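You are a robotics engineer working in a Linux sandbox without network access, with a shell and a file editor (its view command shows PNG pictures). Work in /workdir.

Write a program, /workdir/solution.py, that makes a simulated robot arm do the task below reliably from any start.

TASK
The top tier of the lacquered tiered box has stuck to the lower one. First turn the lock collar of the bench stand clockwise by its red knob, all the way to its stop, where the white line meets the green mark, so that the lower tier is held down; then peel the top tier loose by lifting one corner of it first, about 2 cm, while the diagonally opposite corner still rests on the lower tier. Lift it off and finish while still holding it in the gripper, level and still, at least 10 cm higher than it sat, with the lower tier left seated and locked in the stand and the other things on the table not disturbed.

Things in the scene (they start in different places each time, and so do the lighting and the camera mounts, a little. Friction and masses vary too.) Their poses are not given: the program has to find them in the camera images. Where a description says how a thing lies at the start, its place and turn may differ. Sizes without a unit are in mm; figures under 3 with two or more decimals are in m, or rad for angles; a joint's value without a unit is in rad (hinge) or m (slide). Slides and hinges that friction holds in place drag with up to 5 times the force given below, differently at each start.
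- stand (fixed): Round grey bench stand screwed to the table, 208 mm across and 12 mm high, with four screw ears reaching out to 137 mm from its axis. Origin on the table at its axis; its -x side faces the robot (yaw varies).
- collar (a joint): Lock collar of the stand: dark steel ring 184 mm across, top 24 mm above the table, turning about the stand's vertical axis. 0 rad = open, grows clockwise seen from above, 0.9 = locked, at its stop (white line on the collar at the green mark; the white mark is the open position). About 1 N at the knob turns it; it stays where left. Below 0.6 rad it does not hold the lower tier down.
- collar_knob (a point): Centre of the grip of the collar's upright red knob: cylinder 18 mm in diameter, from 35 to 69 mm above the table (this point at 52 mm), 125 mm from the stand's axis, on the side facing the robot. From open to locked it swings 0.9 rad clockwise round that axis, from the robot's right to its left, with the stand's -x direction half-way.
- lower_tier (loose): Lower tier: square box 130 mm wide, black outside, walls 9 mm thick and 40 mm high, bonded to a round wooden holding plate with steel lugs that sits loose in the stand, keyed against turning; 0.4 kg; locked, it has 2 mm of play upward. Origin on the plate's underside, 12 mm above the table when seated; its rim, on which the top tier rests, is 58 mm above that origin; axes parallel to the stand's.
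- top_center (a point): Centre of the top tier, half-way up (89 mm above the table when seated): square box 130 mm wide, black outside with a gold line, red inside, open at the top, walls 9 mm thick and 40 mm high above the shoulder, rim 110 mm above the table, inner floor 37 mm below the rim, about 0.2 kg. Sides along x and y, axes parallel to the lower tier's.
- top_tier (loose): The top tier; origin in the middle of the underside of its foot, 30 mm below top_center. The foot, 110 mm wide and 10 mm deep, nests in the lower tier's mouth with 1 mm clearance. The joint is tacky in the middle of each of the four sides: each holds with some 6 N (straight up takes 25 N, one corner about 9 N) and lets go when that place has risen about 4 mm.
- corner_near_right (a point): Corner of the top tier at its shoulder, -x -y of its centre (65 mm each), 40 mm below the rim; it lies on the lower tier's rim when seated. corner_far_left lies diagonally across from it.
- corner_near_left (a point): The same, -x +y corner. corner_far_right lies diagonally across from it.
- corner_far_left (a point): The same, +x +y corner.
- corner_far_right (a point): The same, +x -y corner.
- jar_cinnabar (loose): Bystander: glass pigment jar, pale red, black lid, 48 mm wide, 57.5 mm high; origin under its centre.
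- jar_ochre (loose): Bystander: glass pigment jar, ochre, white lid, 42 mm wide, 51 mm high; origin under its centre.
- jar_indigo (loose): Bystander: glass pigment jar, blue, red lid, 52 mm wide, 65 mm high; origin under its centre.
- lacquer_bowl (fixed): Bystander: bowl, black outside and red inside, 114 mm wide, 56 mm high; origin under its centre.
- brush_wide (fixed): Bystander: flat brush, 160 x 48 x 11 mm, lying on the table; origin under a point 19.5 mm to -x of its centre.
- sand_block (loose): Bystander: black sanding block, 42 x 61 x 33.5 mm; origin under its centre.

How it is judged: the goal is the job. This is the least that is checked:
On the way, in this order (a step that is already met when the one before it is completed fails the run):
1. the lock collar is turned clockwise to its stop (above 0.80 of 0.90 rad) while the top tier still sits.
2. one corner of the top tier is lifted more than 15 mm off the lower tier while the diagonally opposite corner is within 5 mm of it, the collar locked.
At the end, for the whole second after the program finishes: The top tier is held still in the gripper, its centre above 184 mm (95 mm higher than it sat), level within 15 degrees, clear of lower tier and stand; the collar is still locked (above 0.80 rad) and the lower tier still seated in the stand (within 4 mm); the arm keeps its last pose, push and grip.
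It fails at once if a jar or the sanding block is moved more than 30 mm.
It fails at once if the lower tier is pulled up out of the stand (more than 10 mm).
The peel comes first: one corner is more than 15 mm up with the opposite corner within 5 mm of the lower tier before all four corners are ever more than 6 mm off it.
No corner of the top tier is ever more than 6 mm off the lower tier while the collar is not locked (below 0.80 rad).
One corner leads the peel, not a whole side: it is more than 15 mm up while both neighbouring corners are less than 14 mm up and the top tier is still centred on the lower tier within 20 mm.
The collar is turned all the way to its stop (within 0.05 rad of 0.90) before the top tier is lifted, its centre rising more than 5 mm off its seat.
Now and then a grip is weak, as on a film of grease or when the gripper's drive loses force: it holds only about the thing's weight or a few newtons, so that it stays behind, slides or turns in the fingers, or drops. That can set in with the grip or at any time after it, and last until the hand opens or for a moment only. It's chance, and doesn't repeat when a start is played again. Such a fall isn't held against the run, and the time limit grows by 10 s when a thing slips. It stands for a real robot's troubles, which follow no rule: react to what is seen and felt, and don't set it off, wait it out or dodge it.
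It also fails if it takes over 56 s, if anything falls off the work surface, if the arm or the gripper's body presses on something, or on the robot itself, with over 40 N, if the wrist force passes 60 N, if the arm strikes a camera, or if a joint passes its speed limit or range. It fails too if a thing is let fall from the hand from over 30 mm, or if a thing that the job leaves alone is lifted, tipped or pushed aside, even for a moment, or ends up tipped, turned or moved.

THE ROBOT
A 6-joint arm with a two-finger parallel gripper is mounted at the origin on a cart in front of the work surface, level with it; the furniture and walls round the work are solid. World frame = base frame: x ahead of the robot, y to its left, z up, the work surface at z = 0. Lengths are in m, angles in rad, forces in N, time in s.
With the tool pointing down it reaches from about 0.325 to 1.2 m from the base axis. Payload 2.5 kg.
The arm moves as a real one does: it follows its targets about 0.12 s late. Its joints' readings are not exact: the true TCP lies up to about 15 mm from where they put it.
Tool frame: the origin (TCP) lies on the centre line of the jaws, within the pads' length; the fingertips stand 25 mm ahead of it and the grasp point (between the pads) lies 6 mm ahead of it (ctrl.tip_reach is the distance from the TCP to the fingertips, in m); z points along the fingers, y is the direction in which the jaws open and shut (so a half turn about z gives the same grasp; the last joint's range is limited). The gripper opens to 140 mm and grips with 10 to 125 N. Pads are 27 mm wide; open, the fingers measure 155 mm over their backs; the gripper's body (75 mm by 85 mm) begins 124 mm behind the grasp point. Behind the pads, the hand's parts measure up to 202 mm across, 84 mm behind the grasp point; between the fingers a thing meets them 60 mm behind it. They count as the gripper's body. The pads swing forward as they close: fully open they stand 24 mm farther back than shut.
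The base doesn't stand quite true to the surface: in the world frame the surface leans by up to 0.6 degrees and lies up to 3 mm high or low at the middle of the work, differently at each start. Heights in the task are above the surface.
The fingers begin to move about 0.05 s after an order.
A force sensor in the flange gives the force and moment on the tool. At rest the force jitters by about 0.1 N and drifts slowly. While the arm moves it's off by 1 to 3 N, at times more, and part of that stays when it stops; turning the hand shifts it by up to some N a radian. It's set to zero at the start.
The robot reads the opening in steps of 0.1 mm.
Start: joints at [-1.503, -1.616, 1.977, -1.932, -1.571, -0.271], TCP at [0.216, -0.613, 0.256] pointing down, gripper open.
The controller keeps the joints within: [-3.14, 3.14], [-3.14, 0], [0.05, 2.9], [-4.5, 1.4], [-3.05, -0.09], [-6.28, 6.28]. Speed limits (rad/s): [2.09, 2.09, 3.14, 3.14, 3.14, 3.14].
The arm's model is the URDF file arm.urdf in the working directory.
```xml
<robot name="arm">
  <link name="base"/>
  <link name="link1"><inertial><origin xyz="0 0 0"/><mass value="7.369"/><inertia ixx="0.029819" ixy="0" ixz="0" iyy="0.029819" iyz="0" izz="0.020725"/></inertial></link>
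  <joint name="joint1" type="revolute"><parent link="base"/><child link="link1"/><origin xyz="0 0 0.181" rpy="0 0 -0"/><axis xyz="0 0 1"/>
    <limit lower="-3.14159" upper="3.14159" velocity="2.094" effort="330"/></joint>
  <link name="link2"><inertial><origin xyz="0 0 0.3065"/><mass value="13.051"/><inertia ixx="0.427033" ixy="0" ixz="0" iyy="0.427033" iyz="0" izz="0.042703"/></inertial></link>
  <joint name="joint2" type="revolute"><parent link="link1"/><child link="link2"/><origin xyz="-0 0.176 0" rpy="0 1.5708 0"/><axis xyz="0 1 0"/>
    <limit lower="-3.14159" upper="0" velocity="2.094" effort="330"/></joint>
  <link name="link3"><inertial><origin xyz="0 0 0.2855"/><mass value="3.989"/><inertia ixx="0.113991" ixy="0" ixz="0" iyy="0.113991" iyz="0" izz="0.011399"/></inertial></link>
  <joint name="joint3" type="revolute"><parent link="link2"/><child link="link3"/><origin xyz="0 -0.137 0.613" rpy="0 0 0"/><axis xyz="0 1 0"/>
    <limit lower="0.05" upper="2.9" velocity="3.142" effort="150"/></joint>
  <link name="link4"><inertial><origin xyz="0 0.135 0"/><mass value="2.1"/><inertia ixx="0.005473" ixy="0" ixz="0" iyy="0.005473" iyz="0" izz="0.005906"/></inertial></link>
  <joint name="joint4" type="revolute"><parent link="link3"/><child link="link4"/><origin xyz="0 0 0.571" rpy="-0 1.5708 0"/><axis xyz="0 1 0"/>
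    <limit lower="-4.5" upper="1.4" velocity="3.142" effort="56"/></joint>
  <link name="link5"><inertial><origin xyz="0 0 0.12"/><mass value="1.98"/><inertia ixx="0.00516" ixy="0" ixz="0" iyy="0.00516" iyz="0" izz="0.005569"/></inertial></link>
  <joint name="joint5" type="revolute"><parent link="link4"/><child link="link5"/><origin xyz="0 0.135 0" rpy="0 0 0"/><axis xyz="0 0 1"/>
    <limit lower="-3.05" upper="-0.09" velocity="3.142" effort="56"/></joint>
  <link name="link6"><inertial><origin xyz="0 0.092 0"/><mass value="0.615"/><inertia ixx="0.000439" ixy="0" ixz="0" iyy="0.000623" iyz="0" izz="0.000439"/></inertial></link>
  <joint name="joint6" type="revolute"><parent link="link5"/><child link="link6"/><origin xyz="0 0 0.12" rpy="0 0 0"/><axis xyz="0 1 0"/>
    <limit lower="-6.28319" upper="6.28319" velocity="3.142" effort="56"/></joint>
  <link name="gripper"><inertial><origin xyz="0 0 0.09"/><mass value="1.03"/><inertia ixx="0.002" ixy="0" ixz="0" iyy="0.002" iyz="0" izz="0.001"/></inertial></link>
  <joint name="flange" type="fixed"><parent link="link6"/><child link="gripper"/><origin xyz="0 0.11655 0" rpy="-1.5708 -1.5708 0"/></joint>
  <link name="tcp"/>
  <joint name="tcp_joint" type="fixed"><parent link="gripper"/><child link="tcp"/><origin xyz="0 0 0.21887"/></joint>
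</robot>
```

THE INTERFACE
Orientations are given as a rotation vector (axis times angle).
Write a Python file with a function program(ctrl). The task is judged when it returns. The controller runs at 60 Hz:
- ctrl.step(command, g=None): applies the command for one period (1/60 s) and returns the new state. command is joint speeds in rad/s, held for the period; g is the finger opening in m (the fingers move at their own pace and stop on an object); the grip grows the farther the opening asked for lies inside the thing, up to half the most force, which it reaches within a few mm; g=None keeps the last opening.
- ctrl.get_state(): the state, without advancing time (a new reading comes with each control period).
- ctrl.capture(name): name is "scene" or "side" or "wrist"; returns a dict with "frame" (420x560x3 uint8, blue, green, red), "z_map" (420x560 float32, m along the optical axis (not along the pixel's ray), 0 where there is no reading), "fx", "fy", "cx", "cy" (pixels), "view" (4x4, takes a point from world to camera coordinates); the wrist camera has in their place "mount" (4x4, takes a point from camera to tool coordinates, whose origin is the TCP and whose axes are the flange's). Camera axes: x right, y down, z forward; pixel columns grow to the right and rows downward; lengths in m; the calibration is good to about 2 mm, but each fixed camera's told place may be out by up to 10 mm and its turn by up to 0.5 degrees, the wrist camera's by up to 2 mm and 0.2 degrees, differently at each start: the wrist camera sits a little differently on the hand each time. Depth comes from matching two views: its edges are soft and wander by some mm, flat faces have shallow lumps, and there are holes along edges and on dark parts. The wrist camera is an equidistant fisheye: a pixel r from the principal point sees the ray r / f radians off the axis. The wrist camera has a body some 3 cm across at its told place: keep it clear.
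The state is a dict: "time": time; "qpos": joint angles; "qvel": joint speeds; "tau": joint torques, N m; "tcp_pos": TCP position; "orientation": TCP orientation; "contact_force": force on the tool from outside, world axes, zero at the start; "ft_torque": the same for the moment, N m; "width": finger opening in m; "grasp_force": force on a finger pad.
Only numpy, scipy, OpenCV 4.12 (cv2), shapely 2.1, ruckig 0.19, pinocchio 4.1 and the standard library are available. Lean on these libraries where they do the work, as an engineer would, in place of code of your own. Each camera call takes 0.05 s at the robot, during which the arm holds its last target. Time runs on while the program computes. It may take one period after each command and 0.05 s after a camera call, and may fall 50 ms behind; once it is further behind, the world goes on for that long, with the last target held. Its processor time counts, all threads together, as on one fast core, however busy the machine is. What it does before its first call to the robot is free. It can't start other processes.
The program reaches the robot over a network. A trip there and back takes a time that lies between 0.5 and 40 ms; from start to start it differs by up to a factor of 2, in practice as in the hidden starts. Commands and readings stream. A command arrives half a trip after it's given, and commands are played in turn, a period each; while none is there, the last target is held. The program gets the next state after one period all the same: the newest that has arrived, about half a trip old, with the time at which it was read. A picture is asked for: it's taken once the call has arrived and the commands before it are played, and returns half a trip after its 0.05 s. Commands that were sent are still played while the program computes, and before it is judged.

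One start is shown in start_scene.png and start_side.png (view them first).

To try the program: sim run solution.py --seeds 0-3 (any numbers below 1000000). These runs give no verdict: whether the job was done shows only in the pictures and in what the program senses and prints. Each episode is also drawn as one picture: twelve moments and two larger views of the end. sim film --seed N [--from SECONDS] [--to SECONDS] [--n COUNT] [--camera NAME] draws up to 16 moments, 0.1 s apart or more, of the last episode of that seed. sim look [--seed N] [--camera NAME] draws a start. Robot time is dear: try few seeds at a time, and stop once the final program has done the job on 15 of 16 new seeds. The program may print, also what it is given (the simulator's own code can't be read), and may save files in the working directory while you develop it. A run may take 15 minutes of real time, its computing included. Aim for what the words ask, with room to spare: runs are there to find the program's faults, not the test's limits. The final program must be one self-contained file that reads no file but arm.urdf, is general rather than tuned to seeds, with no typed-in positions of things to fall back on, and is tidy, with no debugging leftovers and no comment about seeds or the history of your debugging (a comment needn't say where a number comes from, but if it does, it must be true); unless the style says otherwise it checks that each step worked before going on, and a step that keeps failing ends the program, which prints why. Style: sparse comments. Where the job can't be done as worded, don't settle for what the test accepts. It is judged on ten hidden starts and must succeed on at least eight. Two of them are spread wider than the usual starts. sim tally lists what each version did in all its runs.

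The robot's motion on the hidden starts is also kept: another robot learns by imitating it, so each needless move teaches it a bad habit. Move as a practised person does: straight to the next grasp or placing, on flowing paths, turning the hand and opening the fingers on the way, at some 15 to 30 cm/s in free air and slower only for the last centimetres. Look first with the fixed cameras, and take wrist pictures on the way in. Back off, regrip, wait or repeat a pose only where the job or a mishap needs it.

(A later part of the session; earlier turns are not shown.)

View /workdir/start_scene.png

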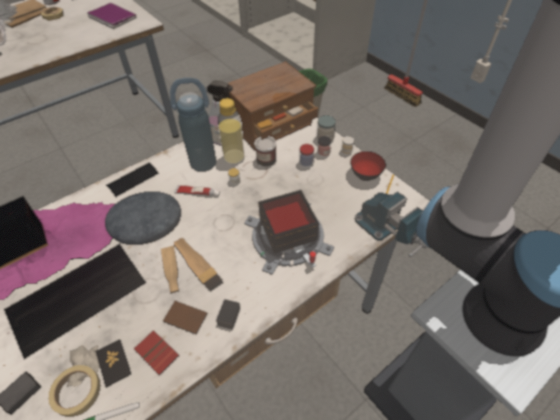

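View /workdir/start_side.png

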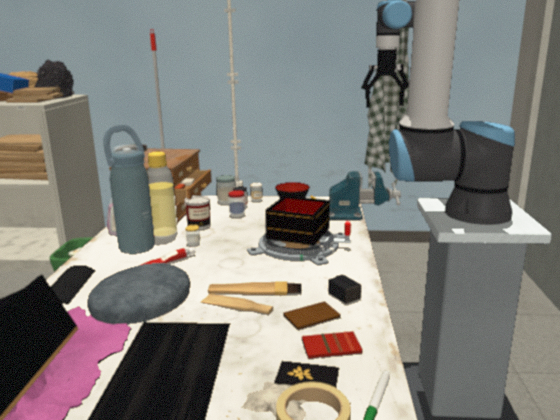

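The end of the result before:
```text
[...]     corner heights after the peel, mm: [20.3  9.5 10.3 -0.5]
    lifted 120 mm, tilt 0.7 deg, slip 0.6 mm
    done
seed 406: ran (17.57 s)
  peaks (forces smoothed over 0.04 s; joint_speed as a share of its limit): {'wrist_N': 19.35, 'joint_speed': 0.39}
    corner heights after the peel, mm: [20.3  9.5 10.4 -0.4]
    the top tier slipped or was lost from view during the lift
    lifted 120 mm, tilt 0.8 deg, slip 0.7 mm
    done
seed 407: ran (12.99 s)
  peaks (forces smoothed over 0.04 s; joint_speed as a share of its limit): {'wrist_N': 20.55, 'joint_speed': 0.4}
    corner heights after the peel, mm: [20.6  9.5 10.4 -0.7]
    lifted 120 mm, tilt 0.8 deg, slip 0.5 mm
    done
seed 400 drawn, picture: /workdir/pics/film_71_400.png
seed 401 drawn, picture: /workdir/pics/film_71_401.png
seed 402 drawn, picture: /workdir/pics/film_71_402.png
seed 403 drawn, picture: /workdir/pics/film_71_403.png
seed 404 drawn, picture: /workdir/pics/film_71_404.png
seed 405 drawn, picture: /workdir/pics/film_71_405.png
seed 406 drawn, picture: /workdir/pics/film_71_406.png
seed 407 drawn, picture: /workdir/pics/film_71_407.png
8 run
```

```bash
cd /workdir; sim film --seed 406 --from 10 --to 14.5 --n 16 --camera side; sim run solution.py --seeds 408-415 | grep -v "^  printed"
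```

```text
picture: /workdir/pics/part_4_406.png
seed 408: ran (13.37 s, 0.12 s of it while the program computed)
  peaks (forces smoothed over 0.04 s; joint_speed as a share of its limit): {'wrist_N': 21.97, 'joint_speed': 0.43}
    corner heights after the peel, mm: [20.6  9.6 10.4 -0.6]
    lifted 120 mm, tilt 1.1 deg, slip 0.6 mm
    done
seed 409: ran (15.04 s, 0.12 s of it while the program computed)
  peaks (forces smoothed over 0.04 s; joint_speed as a share of its limit): {'wrist_N': 20.88, 'joint_speed': 0.39}
    corner heights after the peel, mm: [20.6  9.9 10.1 -0.6]
    the top tier slipped or was lost from view during the lift
    lifted 120 mm, tilt 0.8 deg, slip 0.6 mm
    done
seed 410: ran (13.47 s, 0.21 s of it while the program computed)
  peaks (forces smoothed over 0.04 s; joint_speed as a share of its limit): {'wrist_N': 22.11, 'joint_speed': 0.4}
    corner heights after the peel, mm: [20.7  9.8 10.2 -0.7]
    lifted 120 mm, tilt 0.9 deg, slip 0.4 mm
    done
seed 411: ran (13.08 s, 0.11 s of it while the program computed)
  peaks (forces smoothed over 0.04 s; joint_speed as a share of its limit): {'wrist_N': 17.42, 'joint_speed': 0.39}
    corner heights after the peel, mm: [20.5  9.8 10.2 -0.6]
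    lifted 120 mm, tilt 0.8 deg, slip 0.3 mm
    done
seed 412: ran (12.84 s)
  peaks (forces smoothed over 0.04 s; joint_speed as a share of its limit): {'wrist_N': 21.24, 'joint_speed': 0.41}
    corner heights after the peel, mm: [20.9  9.7 10.4 -0.8]
    lifted 120 mm, tilt 1.0 deg, slip 0.1 mm
    done
seed 413: ran (13.1 s)
  peaks (forces smoothed over 0.04 s; joint_speed as a share of its limit): {'wrist_N': 19.85, 'joint_speed': 0.42}
    corner heights after the peel, mm: [20.3 10.   9.9 -0.4]
    lifted 120 mm, tilt 0.9 deg, slip 0.4 mm
    done
seed 414: ran (13.64 s, 0.16 s of it while the program computed)
  peaks (forces smoothed over 0.04 s; joint_speed as a share of its limit): {'wrist_N': 21.24, 'joint_speed': 0.41}
    corner heights after the peel, mm: [20.7  9.9 10.2 -0.6]
    lifted 120 mm, tilt 0.7 deg, slip 0.4 mm
    done
seed 415: ran (13.06 s, 0.1 s of it while the program computed)
  peaks (forces smoothed over 0.04 s; joint_speed as a share of its limit): {'wrist_N': 22.72, 'joint_speed': 0.39}
    corner heights after the peel, mm: [20.7 10.2  9.6 -0.9]
    lifted 120 mm, tilt 1.4 deg, slip 0.3 mm
    done
seed 408 drawn, picture: /workdir/pics/film_79_408.png
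seed 409 drawn, picture: /workdir/pics/film_79_409.png
seed 410 drawn, picture: /workdir/pics/film_79_410.png
seed 411 drawn, picture: /workdir/pics/film_79_411.png
seed 412 drawn, picture: /workdir/pics/film_79_412.png
seed 413 drawn, picture: /workdir/pics/film_79_413.png
seed 414 drawn, picture: /workdir/pics/film_79_414.png
seed 415 drawn, picture: /workdir/pics/film_79_415.png
8 run
```

```bash
cd /workdir; python - <<'E'
import cv2,glob,numpy as np
ims=[cv2.resize(cv2.imread(glob.glob('pics/film_*_%d.png'%s)[0])[675:][130:330,760:1060],None,fx=1.4,fy=1.4) for s in range(400,416)]
cv2.imwrite('dev/a.png',np.vstack([np.hstack(ims[i:i+4]) for i in range(0,16,4)]))
E
sim tally; cat solution.py
```

View /workdir/dev/a.png

View /workdir/pics/part_4_406.png

```text
versions 1-1: 6 runs
version 2, dev/explore.py: 2 runs, on seeds 0-1; peak wrist force 4 N, highest fall 0 mm, largest shift of a thing to be left alone 0 mm
version 3, dev/run.py: 2 runs, on seeds 0-1; peak wrist force 90 N, highest fall 0 mm, largest shift of a thing to be left alone 0 mm
version 4, dev/run.py: 2 runs, on seeds 0-1; peak wrist force 27 N, highest fall 0 mm, largest shift of a thing to be left alone 0 mm
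version 5, dev/run.py: 8 runs, on seeds 2-9; peak wrist force 23 N, highest fall 0 mm, largest shift of a thing to be left alone 0 mm
version 6, dev/run.py: 4 runs, on seeds 10-13; peak wrist force 28 N, highest fall 68 mm, largest shift of a thing to be left alone 0 mm
version 7, dev/run.py: 3 runs, on seeds 23,25-26; peak wrist force 62 N, highest fall 76 mm, largest shift of a thing to be left alone 0 mm
version 8, solution.py: 8 runs, on seeds 100-107; peak wrist force 36 N, highest fall 0 mm, largest shift of a thing to be left alone 0 mm
version 9, dev/run.py: 1 runs, on seeds 106; peak wrist force 33 N, highest fall 0 mm, largest shift of a thing to be left alone 0 mm
version 10, solution.py: 9 runs, on seeds 106,200-207; peak wrist force 25 N, highest fall 0 mm, largest shift of a thing to be left alone 0 mm
version 11, solution.py: 16 runs, on seeds 300-315; peak wrist force 25 N, highest fall 0 mm, largest shift of a thing to be left alone 0 mm
version 12, dev/run.py: 1 runs, on seeds 301; peak wrist force 39 N, highest fall 1 mm, largest shift of a thing to be left alone 0 mm
version 13, solution.py as it stands: 17 runs, on seeds 301,400-415; peak wrist force 24 N, highest fall 0 mm, largest shift of a thing to be left alone 0 mm
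"""Lock the bench stand, peel the top tier loose by one corner and lift it off.

A tier's frame lies in the middle of its rim, z up, x away from the robot.
`seat` is that frame for the top tier as it sits on the lower one.
"""
import cv2
import numpy as np
import pinocchio as pin
from scipy.interpolate import BSpline
from scipy.ndimage import map_coordinates
from scipy.optimize import least_squares

cv2.setNumThreads(1)

DT = 1 / 60
CAPTURE_TIME = 0.05
LAG = 0.12
ATTEMPTS = 5
X, Y, Z = np.eye(3)
DOWN = np.diag([1.0, -1.0, -1.0])

RIM_HEIGHT = 0.110
HALF_WIDTH = 0.065
HALF_MOUTH = 0.055
FLOOR_DEPTH = 0.037
WALL_HEIGHT = 0.040
# Shoulder corners: the one that leads the peel, its two neighbours, the pivot.
CORNERS = np.array([[x * HALF_WIDTH, y * HALF_WIDTH, -WALL_HEIGHT]
                    for x, y in ((-1, -1), (-1, 1), (1, -1), (1, 1))])

KNOB_RADIUS = 0.125
KNOB_WIDTH = 0.018
KNOB_TOP = 0.069
KNOB_TCP_HEIGHT = 0.064
LOCKED_BEARING = -0.45

OPEN = 0.140
OPEN_TIP_REACH = 0.001
KNOB_OPEN = 0.046
KNOB_GRIP = 0.0165
TIER_GRIP = 0.120
GRASP_DEPTH = 0.027
FIRM_GRIP = 40.0
SLIP_SEEN = 0.0013
SLIP_LIMIT = 0.003

PEEL_RISE = 0.022
LIFT = 0.120


class Failure(Exception):
    pass


def moved(offset):
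    return pin.SE3(np.eye(3), np.asarray(offset, float))


def turned(rotvec, about=np.zeros(3)):
    rotation = pin.exp3(np.asarray(rotvec, float))
    return pin.SE3(rotation, about - rotation @ about)


def apply(pose, points):
    # einsum, unlike @, wakes no worker threads, whose processor time would stall the arm.
    return np.einsum("...j,ij->...i", points, pose.rotation) + pose.translation


def angle(rotation):
    return np.linalg.norm(pin.log3(rotation))


def tilt(pose):
    return np.arccos(np.clip(pose.rotation[2, 2], -1, 1))


def shift(a, b):
    """The farthest any corner lies apart between two poses of a tier."""
    return np.linalg.norm(apply(a, CORNERS) - apply(b, CORNERS), axis=1).max()


def ease(u):
    u = np.clip(u, 0, 1)
    return u * u * (3 - 2 * u)


def squared_to(pose, heading):
    """The quarter turn of a square's frame whose x axis is nearest to the heading."""
    turns = [pose * turned(Z * k * np.pi / 2) for k in range(4)]
    return max(turns, key=lambda p: p.rotation[:, 0] @ heading)


def bearing(seat, point):
    """Angle of a point round the stand's axis, counter-clockwise from its -x side."""
    p = seat.actInv(point)
    return np.arctan2(-p[1], -p[0])


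def knob_grasp(seat, knob_bearing):
    local = np.array([-KNOB_RADIUS, 0, KNOB_TCP_HEIGHT - RIM_HEIGHT])
    return seat * turned(Z * knob_bearing) * pin.SE3(DOWN, local)


def tier_grasp(tier):
    return tier * pin.SE3(DOWN, -GRASP_DEPTH * Z)


class Picture:
    """A colour and depth picture whose pixels can be turned into world points."""

    def __init__(self, shot, camera):
        self.shot, self.camera = shot, camera
        self.depth = shot["z_map"]
        blue, green, red = cv2.split(shot["frame"])
        # Differences survive haze on the lens; taking off the yellow rules out wood and gold.
        self.redness = cv2.subtract(cv2.subtract(red, cv2.max(blue, green)), cv2.subtract(green, blue))
        self.red = cv2.blur(self.redness, (3, 3)) > 20

    def rays(self, v, u):
        x = (u - self.shot["cx"]) / self.shot["fx"]
        y = (v - self.shot["cy"]) / self.shot["fy"]
        if "mount" not in self.shot:
            return np.column_stack([x, y, np.ones_like(x)])
        r = np.hypot(x, y)
        scale = np.sinc(r / np.pi) / np.cos(r)
        return np.column_stack([x * scale, y * scale, np.ones_like(x)])

    def points(self, v, u):
        z = self.depth[v, u]
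        return apply(self.camera, (self.rays(v, u) * z[:, None])[z > 0])

    def sample(self, image, points):
        """A wrist image's values where the points appear in it, NaN outside."""
        p = apply(self.camera.inverse(), points)
        off_axis = np.hypot(p[..., 0], p[..., 1]) + 1e-9
        scale = np.arctan2(off_axis, p[..., 2]) / off_axis
        v = self.shot["cy"] + self.shot["fy"] * p[..., 1] * scale
        u = self.shot["cx"] + self.shot["fx"] * p[..., 0] * scale
        return map_coordinates(image, [v, u], output=float, order=1, cval=np.nan)

    def red_blobs(self, smallest, largest=np.inf):
        """Pixel rows and columns of each red patch, biggest first."""
        _, labels, stats, _ = cv2.connectedComponentsWithStats(self.red.view(np.uint8))
        for k in 1 + np.argsort(-stats[1:, 4]):
            left, top, width, height, area = stats[k]
            if smallest <= area <= largest:
                v, u = np.nonzero(labels[top:top + height, left:left + width] == k)
                yield v + top, u + left


def find_knob(picture, seat):
    """World position of the red knob's top, or None."""
    best, best_miss = None, 0.020
    for v, u in picture.red_blobs(8, 2500):
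        p = apply(seat.inverse(), picture.points(v, u))
        p = p[np.abs(p[:, 2] + RIM_HEIGHT - KNOB_TOP + 0.010) < 0.030]
        if len(p) < 6:
            continue
        top = p[p[:, 2] > np.percentile(p[:, 2], 70) - 0.004].mean(axis=0)
        spread = np.median(np.linalg.norm(p[:, :2] - top[:2], axis=1))
        miss = abs(np.hypot(*top[:2]) - KNOB_RADIUS)
        if spread < 0.75 * KNOB_WIDTH and miss < best_miss:
            best, best_miss = seat.act(top), miss
    return best


def survey(shot):
    """Rough seat frame and knob position from a fixed camera, or None."""
    picture = Picture(shot, pin.SE3(np.linalg.inv(shot["view"])))
    cloud = picture.points(*np.nonzero(picture.depth))
    cloud = cloud[np.abs(cloud[:, 2] - 0.05) < 0.10]
    for v, u in picture.red_blobs(150):
        inside = picture.points(v, u)
        if len(inside) < 50:
            continue
        middle = np.median(inside, axis=0)
        if not 0.05 < middle[2] < 0.13:
            continue
        distance = np.hypot(cloud[:, 0] - middle[0], cloud[:, 1] - middle[1])
        table = cloud[(distance > 0.14) & (distance < 0.25) & (np.abs(cloud[:, 2]) < 0.025), 2]
        if len(table) < 50:
            continue
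        rim_z = np.median(table) + RIM_HEIGHT
        rim = cloud[(distance < 0.13) & (np.abs(cloud[:, 2] - rim_z) < 0.013), :2]
        if len(rim) < 50:
            continue
        centre, size, degrees = cv2.minAreaRect(rim.astype(np.float32))
        if min(size) < 0.11 or max(size) > 0.18:
            continue
        seat = moved([*centre, rim_z]) * turned(Z * np.radians(degrees))
        knob = find_knob(picture, seat)
        if knob is not None:
            return squared_to(seat, seat.translation - knob), knob
    return None


def fit_rim(picture, v, u, floor):
    """Rough pose of a tier from depth: its floor's plane and the square of points at rim height."""
    normal = np.linalg.eigh(np.cov(floor.T))[1][:, 0]
    normal = normal * np.sign(normal[2])
    plane = pin.SE3(pin.Quaternion.FromTwoVectors(Z, normal).matrix(), floor.mean(axis=0) + FLOOR_DEPTH * normal)
    rows, columns = picture.depth.shape
    window = np.mgrid[max(v.min() - 30, 0):min(v.max() + 30, rows):3, max(u.min() - 30, 0):min(u.max() + 30, columns):3]
    p = apply(plane.inverse(), picture.points(*window.reshape(2, -1)))
    rim = p[(np.abs(p[:, 2]) < 0.005) & (np.hypot(p[:, 0], p[:, 1]) < 0.11)]
    if len(rim) < 100:
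        return None
    rim = rim[:, 0] + 1j * rim[:, 1]

    def errors(x):
        local = (rim - complex(x[0], x[1])) * np.exp(-1j * x[2])
        return np.maximum(np.abs(local.real), np.abs(local.imag)) - (HALF_MOUTH + HALF_WIDTH) / 2

    fits = [least_squares(errors, [0, 0, yaw], loss="cauchy", f_scale=0.006, x_scale=[1, 1, 15], ftol=1e-3, max_nfev=12)
            for yaw in (0, np.pi / 4)]
    x, y, yaw = min(fits, key=lambda fit: fit.cost).x
    return plane * moved([x, y, 0]) * turned(Z * yaw)


def mouth_edge(picture, tier):
    """Points near a tier's mouth where red gives way most sharply to the black rim."""
    across = HALF_MOUTH + np.linspace(-0.005, 0.005, 26)
    x, y = np.meshgrid(across, np.linspace(-0.048, 0.048, 40))
    side = np.stack([x, y, np.zeros_like(x)], axis=-1)
    lines = np.concatenate([apply(tier * turned(Z * k * np.pi / 2), side) for k in range(4)])
    # Capped, so that a bright floor beside a shaded wall does not pass for the edge.
    level = np.log(10 + np.minimum(picture.sample(picture.redness, lines), 45))
    drop = np.nan_to_num(level[:, :-4] - level[:, 4:])
    sharp = drop.max(axis=1) > 0.2
    return lines[sharp, 2 + drop[sharp].argmax(axis=1)]


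def fit_tier(picture, v, u, heading):
    """Pose of the tier whose inside is the given red patch, or None if it is no tier."""
    central = np.hypot(v - v.mean(), u - u.mean()) < 0.3 * np.sqrt(len(v))
    stride = max(1, central.sum() // 400)
    floor = picture.points(v[central][::stride], u[central][::stride])
    guess = fit_rim(picture, v, u, floor) if len(floor) > 50 else None
    if guess is None:
        return None
    eye = picture.camera.translation
    rays = mouth_edge(picture, guess) - eye

    def errors(x):
        pose = guess * pin.exp6(x[:6])
        origin, d = pose.actInv(eye), rays @ pose.rotation
        mouth = origin[:2] - d[:, :2] * (origin[2] / d[:, 2:])
        height = (floor - pose.translation) @ pose.rotation[:, 2] + FLOOR_DEPTH
        return np.concatenate([np.abs(mouth).max(axis=1) - HALF_MOUTH - x[6], height, x[6:]])

    fit = least_squares(errors, np.zeros(7), loss="cauchy", f_scale=0.001,
                        x_scale=[0.01] * 3 + [0.15] * 3 + [0.01], ftol=1e-4, max_nfev=15)
    on_edge = np.sum(np.abs(fit.fun[:len(rays)]) < 0.0015)
    on_floor = np.mean(np.abs(fit.fun[len(rays):]) < 0.003)
    if on_edge < 80 or on_floor < 0.6 or abs(fit.x[6]) > 0.003:
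        return None
    return squared_to(guess * pin.exp6(fit.x[:6]), heading)


def find_top_tier(picture, seat):
    """Pose of the top tier in a wrist picture, or None."""
    lower_rim = seat.act(-WALL_HEIGHT * Z)
    for v, u in picture.red_blobs(3000):
        tier = fit_tier(picture, v, u, seat.rotation[:, 0])
        if tier is not None and np.linalg.norm(tier.translation - lower_rim) > 0.012:
            return tier
    return None


def mount_error(shot, width):
    """How far off the jaws' centre line the wrist camera sees the open fingertips."""
    picture = Picture(shot, pin.SE3(shot["mount"]))
    grey = cv2.cvtColor(shot["frame"], cv2.COLOR_BGR2GRAY)
    across = width / 2 + np.linspace(-0.007, 0.005, 61)
    x, y = np.meshgrid(np.linspace(-0.007, 0.007, 9), across)
    edges = []
    for side in (1, -1):
        profile = picture.sample(grey, np.stack([x, side * y, np.full_like(x, OPEN_TIP_REACH)], axis=-1)).mean(axis=1)
        if profile[0] - profile.min() < 20:
            return 0.0
        edges.append(side * across[np.argmax(profile < (profile[0] + profile.min()) / 2)])
    return np.mean(edges)


def timing(length, speed, end_speed=0.04, braking=2.2, ramp=0.3):
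    """Distance covered at each period: smooth start, cruise, slow last centimetres."""
    s = [0.0]
    while s[-1] < length:
        s.append(min(length, s[-1] + DT * min(speed, end_speed + braking * (length - s[-1]))))
    window = np.hanning(round(ramp / DT) + 2)[1:-1]
    return np.convolve(np.pad(s, len(window) - 1, mode="edge"), window / window.sum(), "valid")[1:]


def plan(start, via, goal, speed, turn=(0.0, 0.85), **profile):
    """Poses along a spline guided by the via points, turning over the given share of it."""
    points = np.array([start.translation, *via, goal.translation])
    degree = min(3, len(points) - 1)
    knots = np.pad(np.linspace(0, 1, len(points) - degree + 1), degree, mode="edge")
    curve = BSpline(knots, points, degree)(np.linspace(0, 1, 400))
    along = np.r_[0, np.cumsum(np.linalg.norm(np.diff(curve, axis=0), axis=1))]
    rotvec = pin.log3(start.rotation.T @ goal.rotation)
    length = max(along[-1], 0.1 * np.linalg.norm(rotvec), 1e-4)
    share = timing(length, speed, **profile) / length
    positions = np.column_stack([np.interp(share * along[-1], along, c) for c in curve.T])
    turning = ease((share - turn[0]) / (turn[1] - turn[0]))
    return [pin.SE3(start.rotation @ pin.exp3(rotvec * t), p) for p, t in zip(positions, turning)]


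def yielding(force, axis):
    """One period's give along an axis to a force pushing on the hand."""
    push = force @ axis
    return axis * np.sign(push) * min(max(abs(push) - 2.5, 0) * 0.0003, 0.008) * DT


class Arm:
    def __init__(self, ctrl, model):
        self.ctrl, self.model, self.data = ctrl, model, model.createData()
        self.tcp = model.getFrameId("tcp")
        self.state = ctrl.get_state()
        self.q = np.array(self.state["qpos"])
        self.target = self.pose
        self.opening = OPEN
        self.force = np.array(self.state["contact_force"])
        self.camera_shift = mount_error(ctrl.capture("wrist"), self.state["width"])

    @property
    def pose(self):
        return pin.SE3(pin.exp3(np.array(self.state["orientation"])), np.array(self.state["tcp_pos"]))

    def step(self, target):
        q = self.q.copy()
        for _ in range(2):
            pin.framesForwardKinematics(self.model, self.data, q)
            error = pin.log6(self.data.oMf[self.tcp].actInv(target)).vector
            q += np.linalg.solve(pin.computeFrameJacobian(self.model, self.data, q, self.tcp, pin.LOCAL), error)
        if np.abs(q - self.q).max() > 0.3:
            raise Failure("the arm cannot follow its path")
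        speed = (q - self.q) / DT
        speed /= max(1.0, np.max(np.abs(speed) / (0.7 * self.model.velocityLimit)))
        self.state = self.ctrl.step(speed, self.opening)
        self.q += speed * DT
        self.target = target
        self.force = self.force + 0.5 * (self.state["contact_force"] - self.force)

    def hold(self, seconds):
        for _ in range(round(seconds / DT)):
            self.step(self.target)

    def halt(self):
        """Stop where the arm is, not where its target has run ahead to."""
        self.step(self.pose)

    def follow(self, path, stop=lambda: False):
        for pose in path:
            self.step(pose)
            if stop():
                self.halt()
                return False
        return True

    def touch_guard(self, limit):
        rest = self.force
        return lambda: np.linalg.norm(self.force - rest) > limit

    def approach(self, path, look_at, correct, open_above=None):
        """Follow a path; `look_at` short of its end, take a picture and steer to `correct`'s goal."""
        goal = path[-1]
        distance = np.array([np.linalg.norm(p.translation - goal.translation) for p in path])
        split = np.flatnonzero(distance >= min(look_at, distance.max()))[-1] + 1
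        touched = self.touch_guard(20)
        for pose in path[:split]:
            if open_above is not None and self.pose.translation[2] > open_above:
                self.opening = OPEN
            if not self.follow([pose], touched):
                return False
        new_goal = correct(self.look())
        if new_goal is None:
            return False
        fix = pin.log6(goal.actInv(new_goal)).vector
        rest = path[split:] + [goal] * 4
        blend = ease(np.arange(1, len(rest) + 1) / (0.35 * len(rest)))
        return self.follow([p * pin.exp6(fix * b) for p, b in zip(rest, blend)], self.touch_guard(10))

    def look(self):
        """A wrist picture, placed by the hand's pose at the moment it was taken."""
        before, t0 = self.pose, self.state["time"]
        shot = self.ctrl.capture("wrist")
        self.state = self.ctrl.get_state()
        elapsed = max(self.state["time"] - t0, CAPTURE_TIME)
        self.seen_from = pin.SE3.Interpolate(before, self.pose, 1 - CAPTURE_TIME / elapsed)
        return Picture(shot, self.seen_from * moved(-self.camera_shift * Y) * pin.SE3(shot["mount"]))

    def close(self, opening, size):
        """Close softly on a thing, giving way sideways so that both pads bear alike."""
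        rest, widths = self.force, []
        while len(widths) < 60:
            self.opening = max(opening, size + 0.003 - 0.05 * DT * len(widths))
            self.step(moved(yielding(self.force - rest, self.target.rotation[:, 1])) * self.target)
            widths.append(self.state["width"])
            if len(widths) > 10 and self.opening == opening and np.ptp(widths[-5:]) < 0.0003:
                break
        return abs(widths[-1] - size) < 0.004

    def release(self, opening):
        self.opening = opening
        self.hold(0.15)


class Job:
    def __init__(self, ctrl, model):
        for camera in ("scene", "side"):
            found = survey(ctrl.capture(camera))
            if found:
                break
        else:
            raise Failure("the fixed cameras do not show the box and its knob")
        self.seat, knob = found
        self.knob_bearing = bearing(self.seat, knob)
        self.arm = Arm(ctrl, model)
        self.tier = self.seat
        self.in_hand = None
        self.stop_felt = False

    def above(self, pose, height):
        """The point over a pose at a height above the seated rim."""
        return self.seat.act(np.r_[self.seat.actInv(pose.translation)[:2], height])

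    def sight_stand(self, picture):
        tier = find_top_tier(picture, self.seat)
        if tier is None:
            print("the wrist camera does not show the box")
            return False
        self.seat = self.tier = tier
        knob = find_knob(picture, tier)
        if knob is None:
            print("the wrist camera does not show the knob")
        else:
            self.knob_bearing = bearing(tier, knob)
        return True

    def locked(self):
        return self.knob_bearing < LOCKED_BEARING + (0.035 if self.stop_felt else 0.015)

    def reach_knob(self):
        arm = self.arm
        goal = knob_grasp(self.seat, self.knob_bearing)
        start = arm.target.translation
        # Passing a little towards the box keeps it in the wrist camera's view.
        via = [self.above(goal * moved(0.04 * X), 0.16), self.above(goal, 0.04)]
        if np.linalg.norm((goal.translation - start)[:2]) > 0.3:
            # Bow out from the base, level, so as to pass over what stands on the way.
            middle = (start + goal.translation)[:2] / 2
            via.insert(0, np.r_[middle * max(1, 0.45 / np.linalg.norm(middle)), start[2]])
        else:
            via.insert(0, self.above(arm.target, 0.15))
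        arm.opening = KNOB_OPEN

        def correct(picture):
            return knob_grasp(self.seat, self.knob_bearing) if self.sight_stand(picture) else None

        return arm.approach(plan(arm.target, via, goal, 0.30, braking=3, ramp=0.4), 0.13, correct)

    def turn_collar(self):
        """Carry the knob round its arc until the stop is felt; returns whether it was."""
        arm = self.arm
        axis, centre = self.seat.rotation[:, 2], self.seat.translation
        start, rest, give = arm.target, arm.force, np.zeros(3)
        to_stop = (self.knob_bearing - LOCKED_BEARING) * KNOB_RADIUS
        arc, speed, drag = 0.0, 0.0, [0.0]
        while arc < to_stop + 0.012:
            speed = min(speed + 0.5 * DT, 0.12, 0.012 + 4 * max(to_stop - 0.002 - arc, 0))
            arc += speed * DT
            # The lagging arm cuts inside a curve, so its target runs a little outside.
            outward = -X * (speed * LAG) ** 2 / (2 * KNOB_RADIUS)
            arm.step(turned(-axis * arc / KNOB_RADIUS, centre) * start * moved(give + outward))
            force = arm.pose.rotation.T @ (arm.force - rest)
            give += yielding(force, X) + yielding(force, Z)
            drag.append(force[1])
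            if force[1] > np.median(drag) + (6 if arc > to_stop - 0.006 else 20):
                arm.halt()
                self.knob_bearing = bearing(self.seat, arm.pose.translation)
                return True
        return False

    def reach_tier_from_knob(self):
        arm = self.arm
        goal = tier_grasp(self.seat)
        via = [self.above(arm.target, 0.02), self.above(arm.target, 0.075),
               self.above(goal, 0.075), self.above(goal, 0.03)]

        def correct(picture):
            return tier_grasp(self.tier) if self.sight_stand(picture) and self.locked() else None

        path = plan(arm.target, via, goal, 0.22, turn=(0.2, 0.7))
        return arm.approach(path, GRASP_DEPTH + 0.045, correct, self.seat.translation[2] - 0.025)

    def lock_collar(self):
        """Lock the stand; returns whether the open hand has also arrived round the top tier."""
        arm = self.arm
        for _ in range(ATTEMPTS):
            if self.reach_knob() and arm.close(KNOB_GRIP, KNOB_WIDTH):
                self.stop_felt = self.turn_collar()
                arm.release(KNOB_OPEN)
                arrived = self.reach_tier_from_knob()
                if self.locked():
                    return arrived
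                print("the collar is not at its stop")
            else:
                print("the knob was not caught")
                arm.release(KNOB_OPEN)
        raise Failure("the collar could not be locked")

    def reach_tier_again(self):
        """Find where the top tier has come to rest and bring the open hand round it."""
        arm = self.arm
        last = None
        for _ in range(8):
            tier = find_top_tier(arm.look(), self.seat)
            if tier is not None and last is not None and shift(tier, last) < 0.002:
                break
            if tier is None:
                view = pin.SE3(self.seat.rotation @ DOWN, self.seat.act(0.16 * Z))
                arm.follow(plan(arm.target, [self.above(arm.target, 0.12)], view, 0.2), arm.touch_guard(20))
            last = tier
            arm.hold(0.1)
        else:
            raise Failure("the top tier cannot be found at rest")
        if tilt(tier) > 0.5:
            raise Failure("the top tier lies too steeply to be gripped")
        self.tier, goal = tier, tier_grasp(tier)
        offset = goal.actInv(arm.target)
        astride = abs(offset.translation[1]) < 0.004 and offset.translation[2] > -0.020
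        if astride and angle(offset.rotation) < 0.15:
            return arm.follow(plan(arm.target, [], goal, 0.08), arm.touch_guard(10))

        def correct(picture):
            seen = find_top_tier(picture, self.seat)
            return tier_grasp(tier if seen is None else seen)

        rise = arm.target.translation.copy()
        rise[2] = max(rise[2], tier.translation[2] + 0.06)
        via = [rise, tier.act(0.06 * Z), tier.act(0.03 * Z)]
        path = plan(arm.target, via, goal, 0.2, turn=(0.2, 0.6))
        return arm.approach(path, GRASP_DEPTH + 0.035, correct)

    def sight_held_tier(self):
        """Measure the tier's pose in the hand; returns whether it is between the pads."""
        tier = find_top_tier(self.arm.look(), self.seat)
        if tier is None:
            return False
        self.tier, self.in_hand = tier, self.arm.seen_from.actInv(tier)
        return self.in_hand.translation[2] < OPEN_TIP_REACH and not self.hand_empty()

    def hand_empty(self):
        return self.arm.state["width"] < 2 * HALF_WIDTH - 0.006

    def grip_failing(self):
        return self.hand_empty() or self.arm.state["grasp_force"] < FIRM_GRIP

    def grip_tier(self):
        return self.arm.close(TIER_GRIP, 2 * HALF_WIDTH) and not self.grip_failing() and self.sight_held_tier()

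    def carry(self, path, settle):
        """Move the held tier through the given poses, then check where it is."""
        to_hand, strained = self.in_hand.inverse(), self.arm.touch_guard(40)
        hand_path = [p * to_hand for p in path + path[-1:] * round(settle / DT)]
        return (self.arm.follow(hand_path, lambda: strained() or self.grip_failing())
                and self.sight_held_tier())

    def corner_is_up(self):
        rise = apply(self.seat.actInv(self.tier), CORNERS)[:, 2] + WALL_HEIGHT
        print("corner heights after the peel, mm:", np.round(1000 * rise, 1))
        return rise[0] > 0.018 and rise[1:3].max() < 0.013 and rise[3] < 0.003

    def peel(self):
        """Tip the tier about its far corner until the near one is up."""
        if shift(self.tier, self.seat) < 0.008:
            self.seat = self.tier
        lead, pivot = apply(self.tier, CORNERS[[0, 3]])
        rotvec = np.cross(lead - pivot, self.tier.rotation[:, 2]) * PEEL_RISE / np.sum((lead - pivot) ** 2)
        start = self.arm.target * self.in_hand
        path = [turned(rotvec * u, pivot) * start for u in ease(np.linspace(0, 1, 66))]
        if not self.carry(path, 0.08):
            return False
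        if self.corner_is_up():
            return True
        # After a small slip the same grip can tip it the rest of the way.
        reached = self.arm.target * self.in_hand
        if shift(reached, path[-1]) > 0.008:
            return False
        return self.carry(plan(reached, [], path[-1], 0.015), 0.08) and self.corner_is_up()

    def lift(self):
        """Raise the tier, levelling it once its foot is out, and check that it kept its place in the hand."""
        gripped = self.in_hand
        start = self.arm.target * gripped
        goal = pin.SE3(self.seat.rotation, np.r_[start.translation[:2], self.seat.translation[2] + LIFT])
        path = plan(start, [], goal, 0.16, turn=(0.12, 0.7), end_speed=0.08, braking=3, ramp=0.6)
        if not self.carry(path, 0.25):
            return False
        slip = shift(self.in_hand, gripped)
        if SLIP_SEEN < slip < SLIP_LIMIT:
            before = self.in_hand
            self.arm.hold(0.4)
            if not self.sight_held_tier() or shift(self.in_hand, before) > SLIP_SEEN:
                return False
        height = self.tier.translation[2] - self.seat.translation[2]
        print(f"lifted {1000 * height:.0f} mm, tilt {np.degrees(tilt(self.tier)):.1f} deg, slip {1000 * slip:.1f} mm")
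        return slip < SLIP_LIMIT and height > 0.105 and tilt(self.tier) < 0.1 and not self.grip_failing()

    def lower(self, goal, speed):
        """Bring the tier down to a pose; stops early on contact or if it is out of the hand."""
        arm = self.arm
        if not self.sight_held_tier() and arm.state["grasp_force"] < 1:
            return False
        path = plan(arm.target * self.in_hand, [], goal, speed, turn=(0, 1), end_speed=0.012, braking=3)
        touched = arm.touch_guard(12)
        return arm.follow([p * self.in_hand.inverse() for p in path + path[-1:] * 6],
                          lambda: self.hand_empty() or touched())

    def let_go(self, rest):
        """Put the tier back where it last rested, if it is still in the hand, and open."""
        hover = moved(0.03 * Z) * rest
        high = (self.arm.target * self.in_hand).translation[2] > hover.translation[2] + 0.01
        if not high or self.lower(hover, 0.15):
            self.lower(rest, 0.035)
        self.arm.release(OPEN)

    def run(self):
        arrived = self.lock_collar()
        peeled = False
        for _ in range(ATTEMPTS):
            if not (arrived or self.reach_tier_again()):
                print("the hand did not get round the top tier")
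                continue
            arrived = False
            if not self.grip_tier():
                print("no firm grip on the top tier")
                self.arm.release(OPEN)
                continue
            rest = self.tier
            peeled = peeled or self.peel()
            if peeled and self.lift():
                return
            print("the top tier slipped or was lost from view during the", "lift" if peeled else "peel")
            self.let_go(rest)
        raise Failure("the top tier could not be " + ("lifted off" if peeled else "peeled loose"))


def program(ctrl):
    model = pin.buildModelFromUrdf("arm.urdf")
    try:
        Job(ctrl, model).run()
        print("done")
    except Failure as why:
        print("stopped:", why)
```

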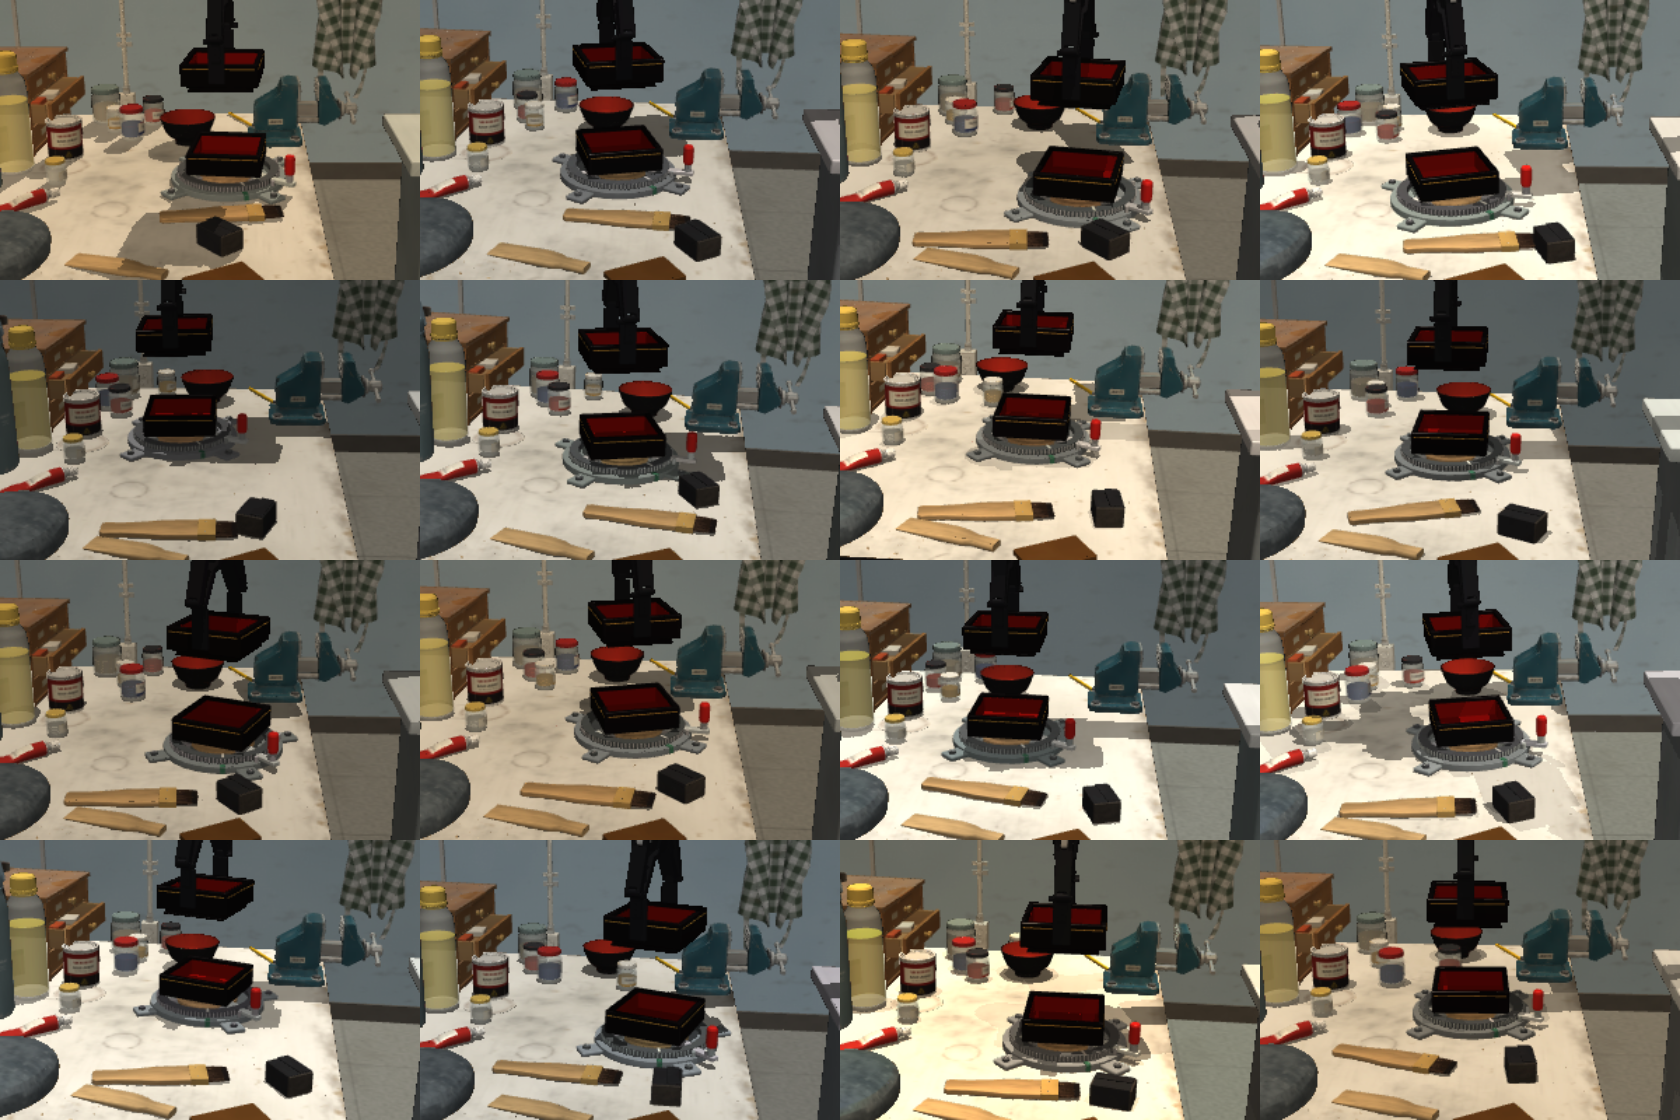

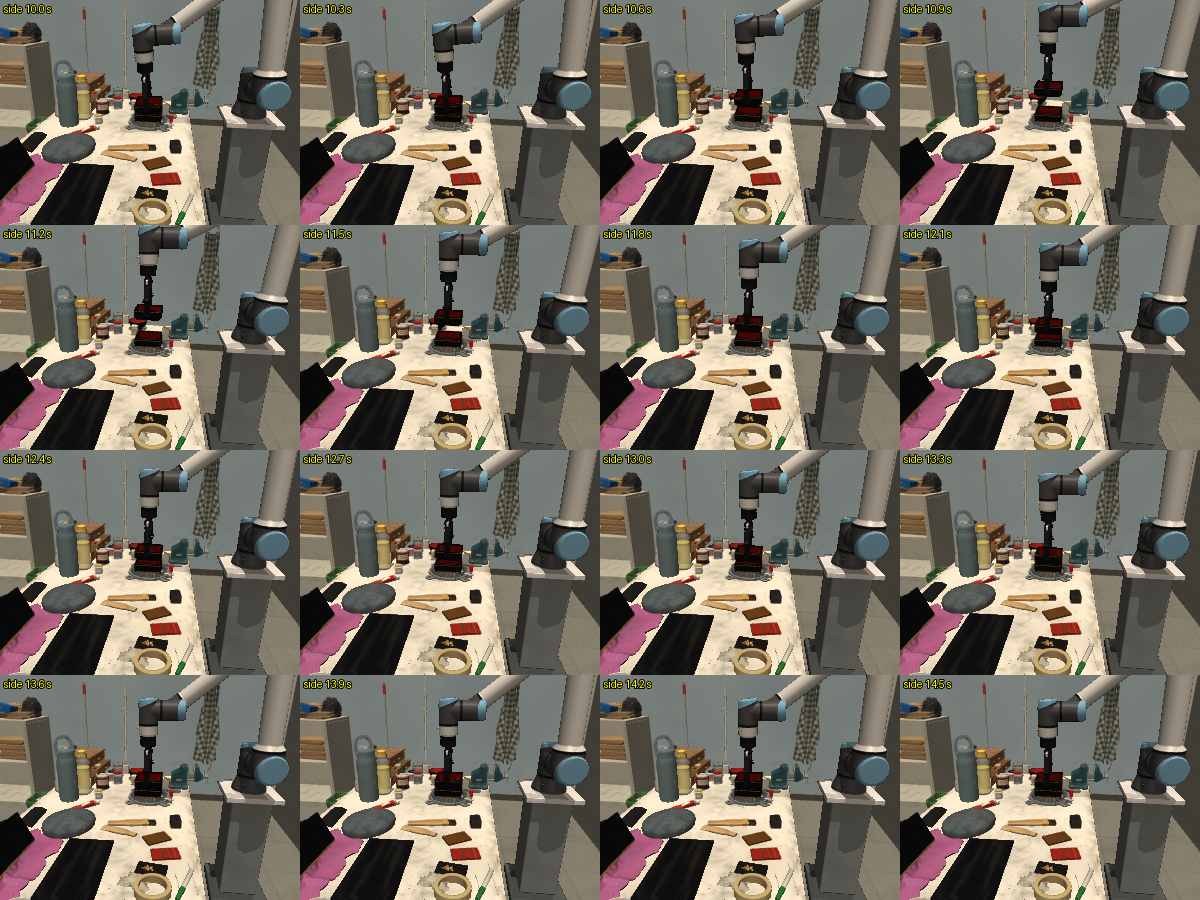

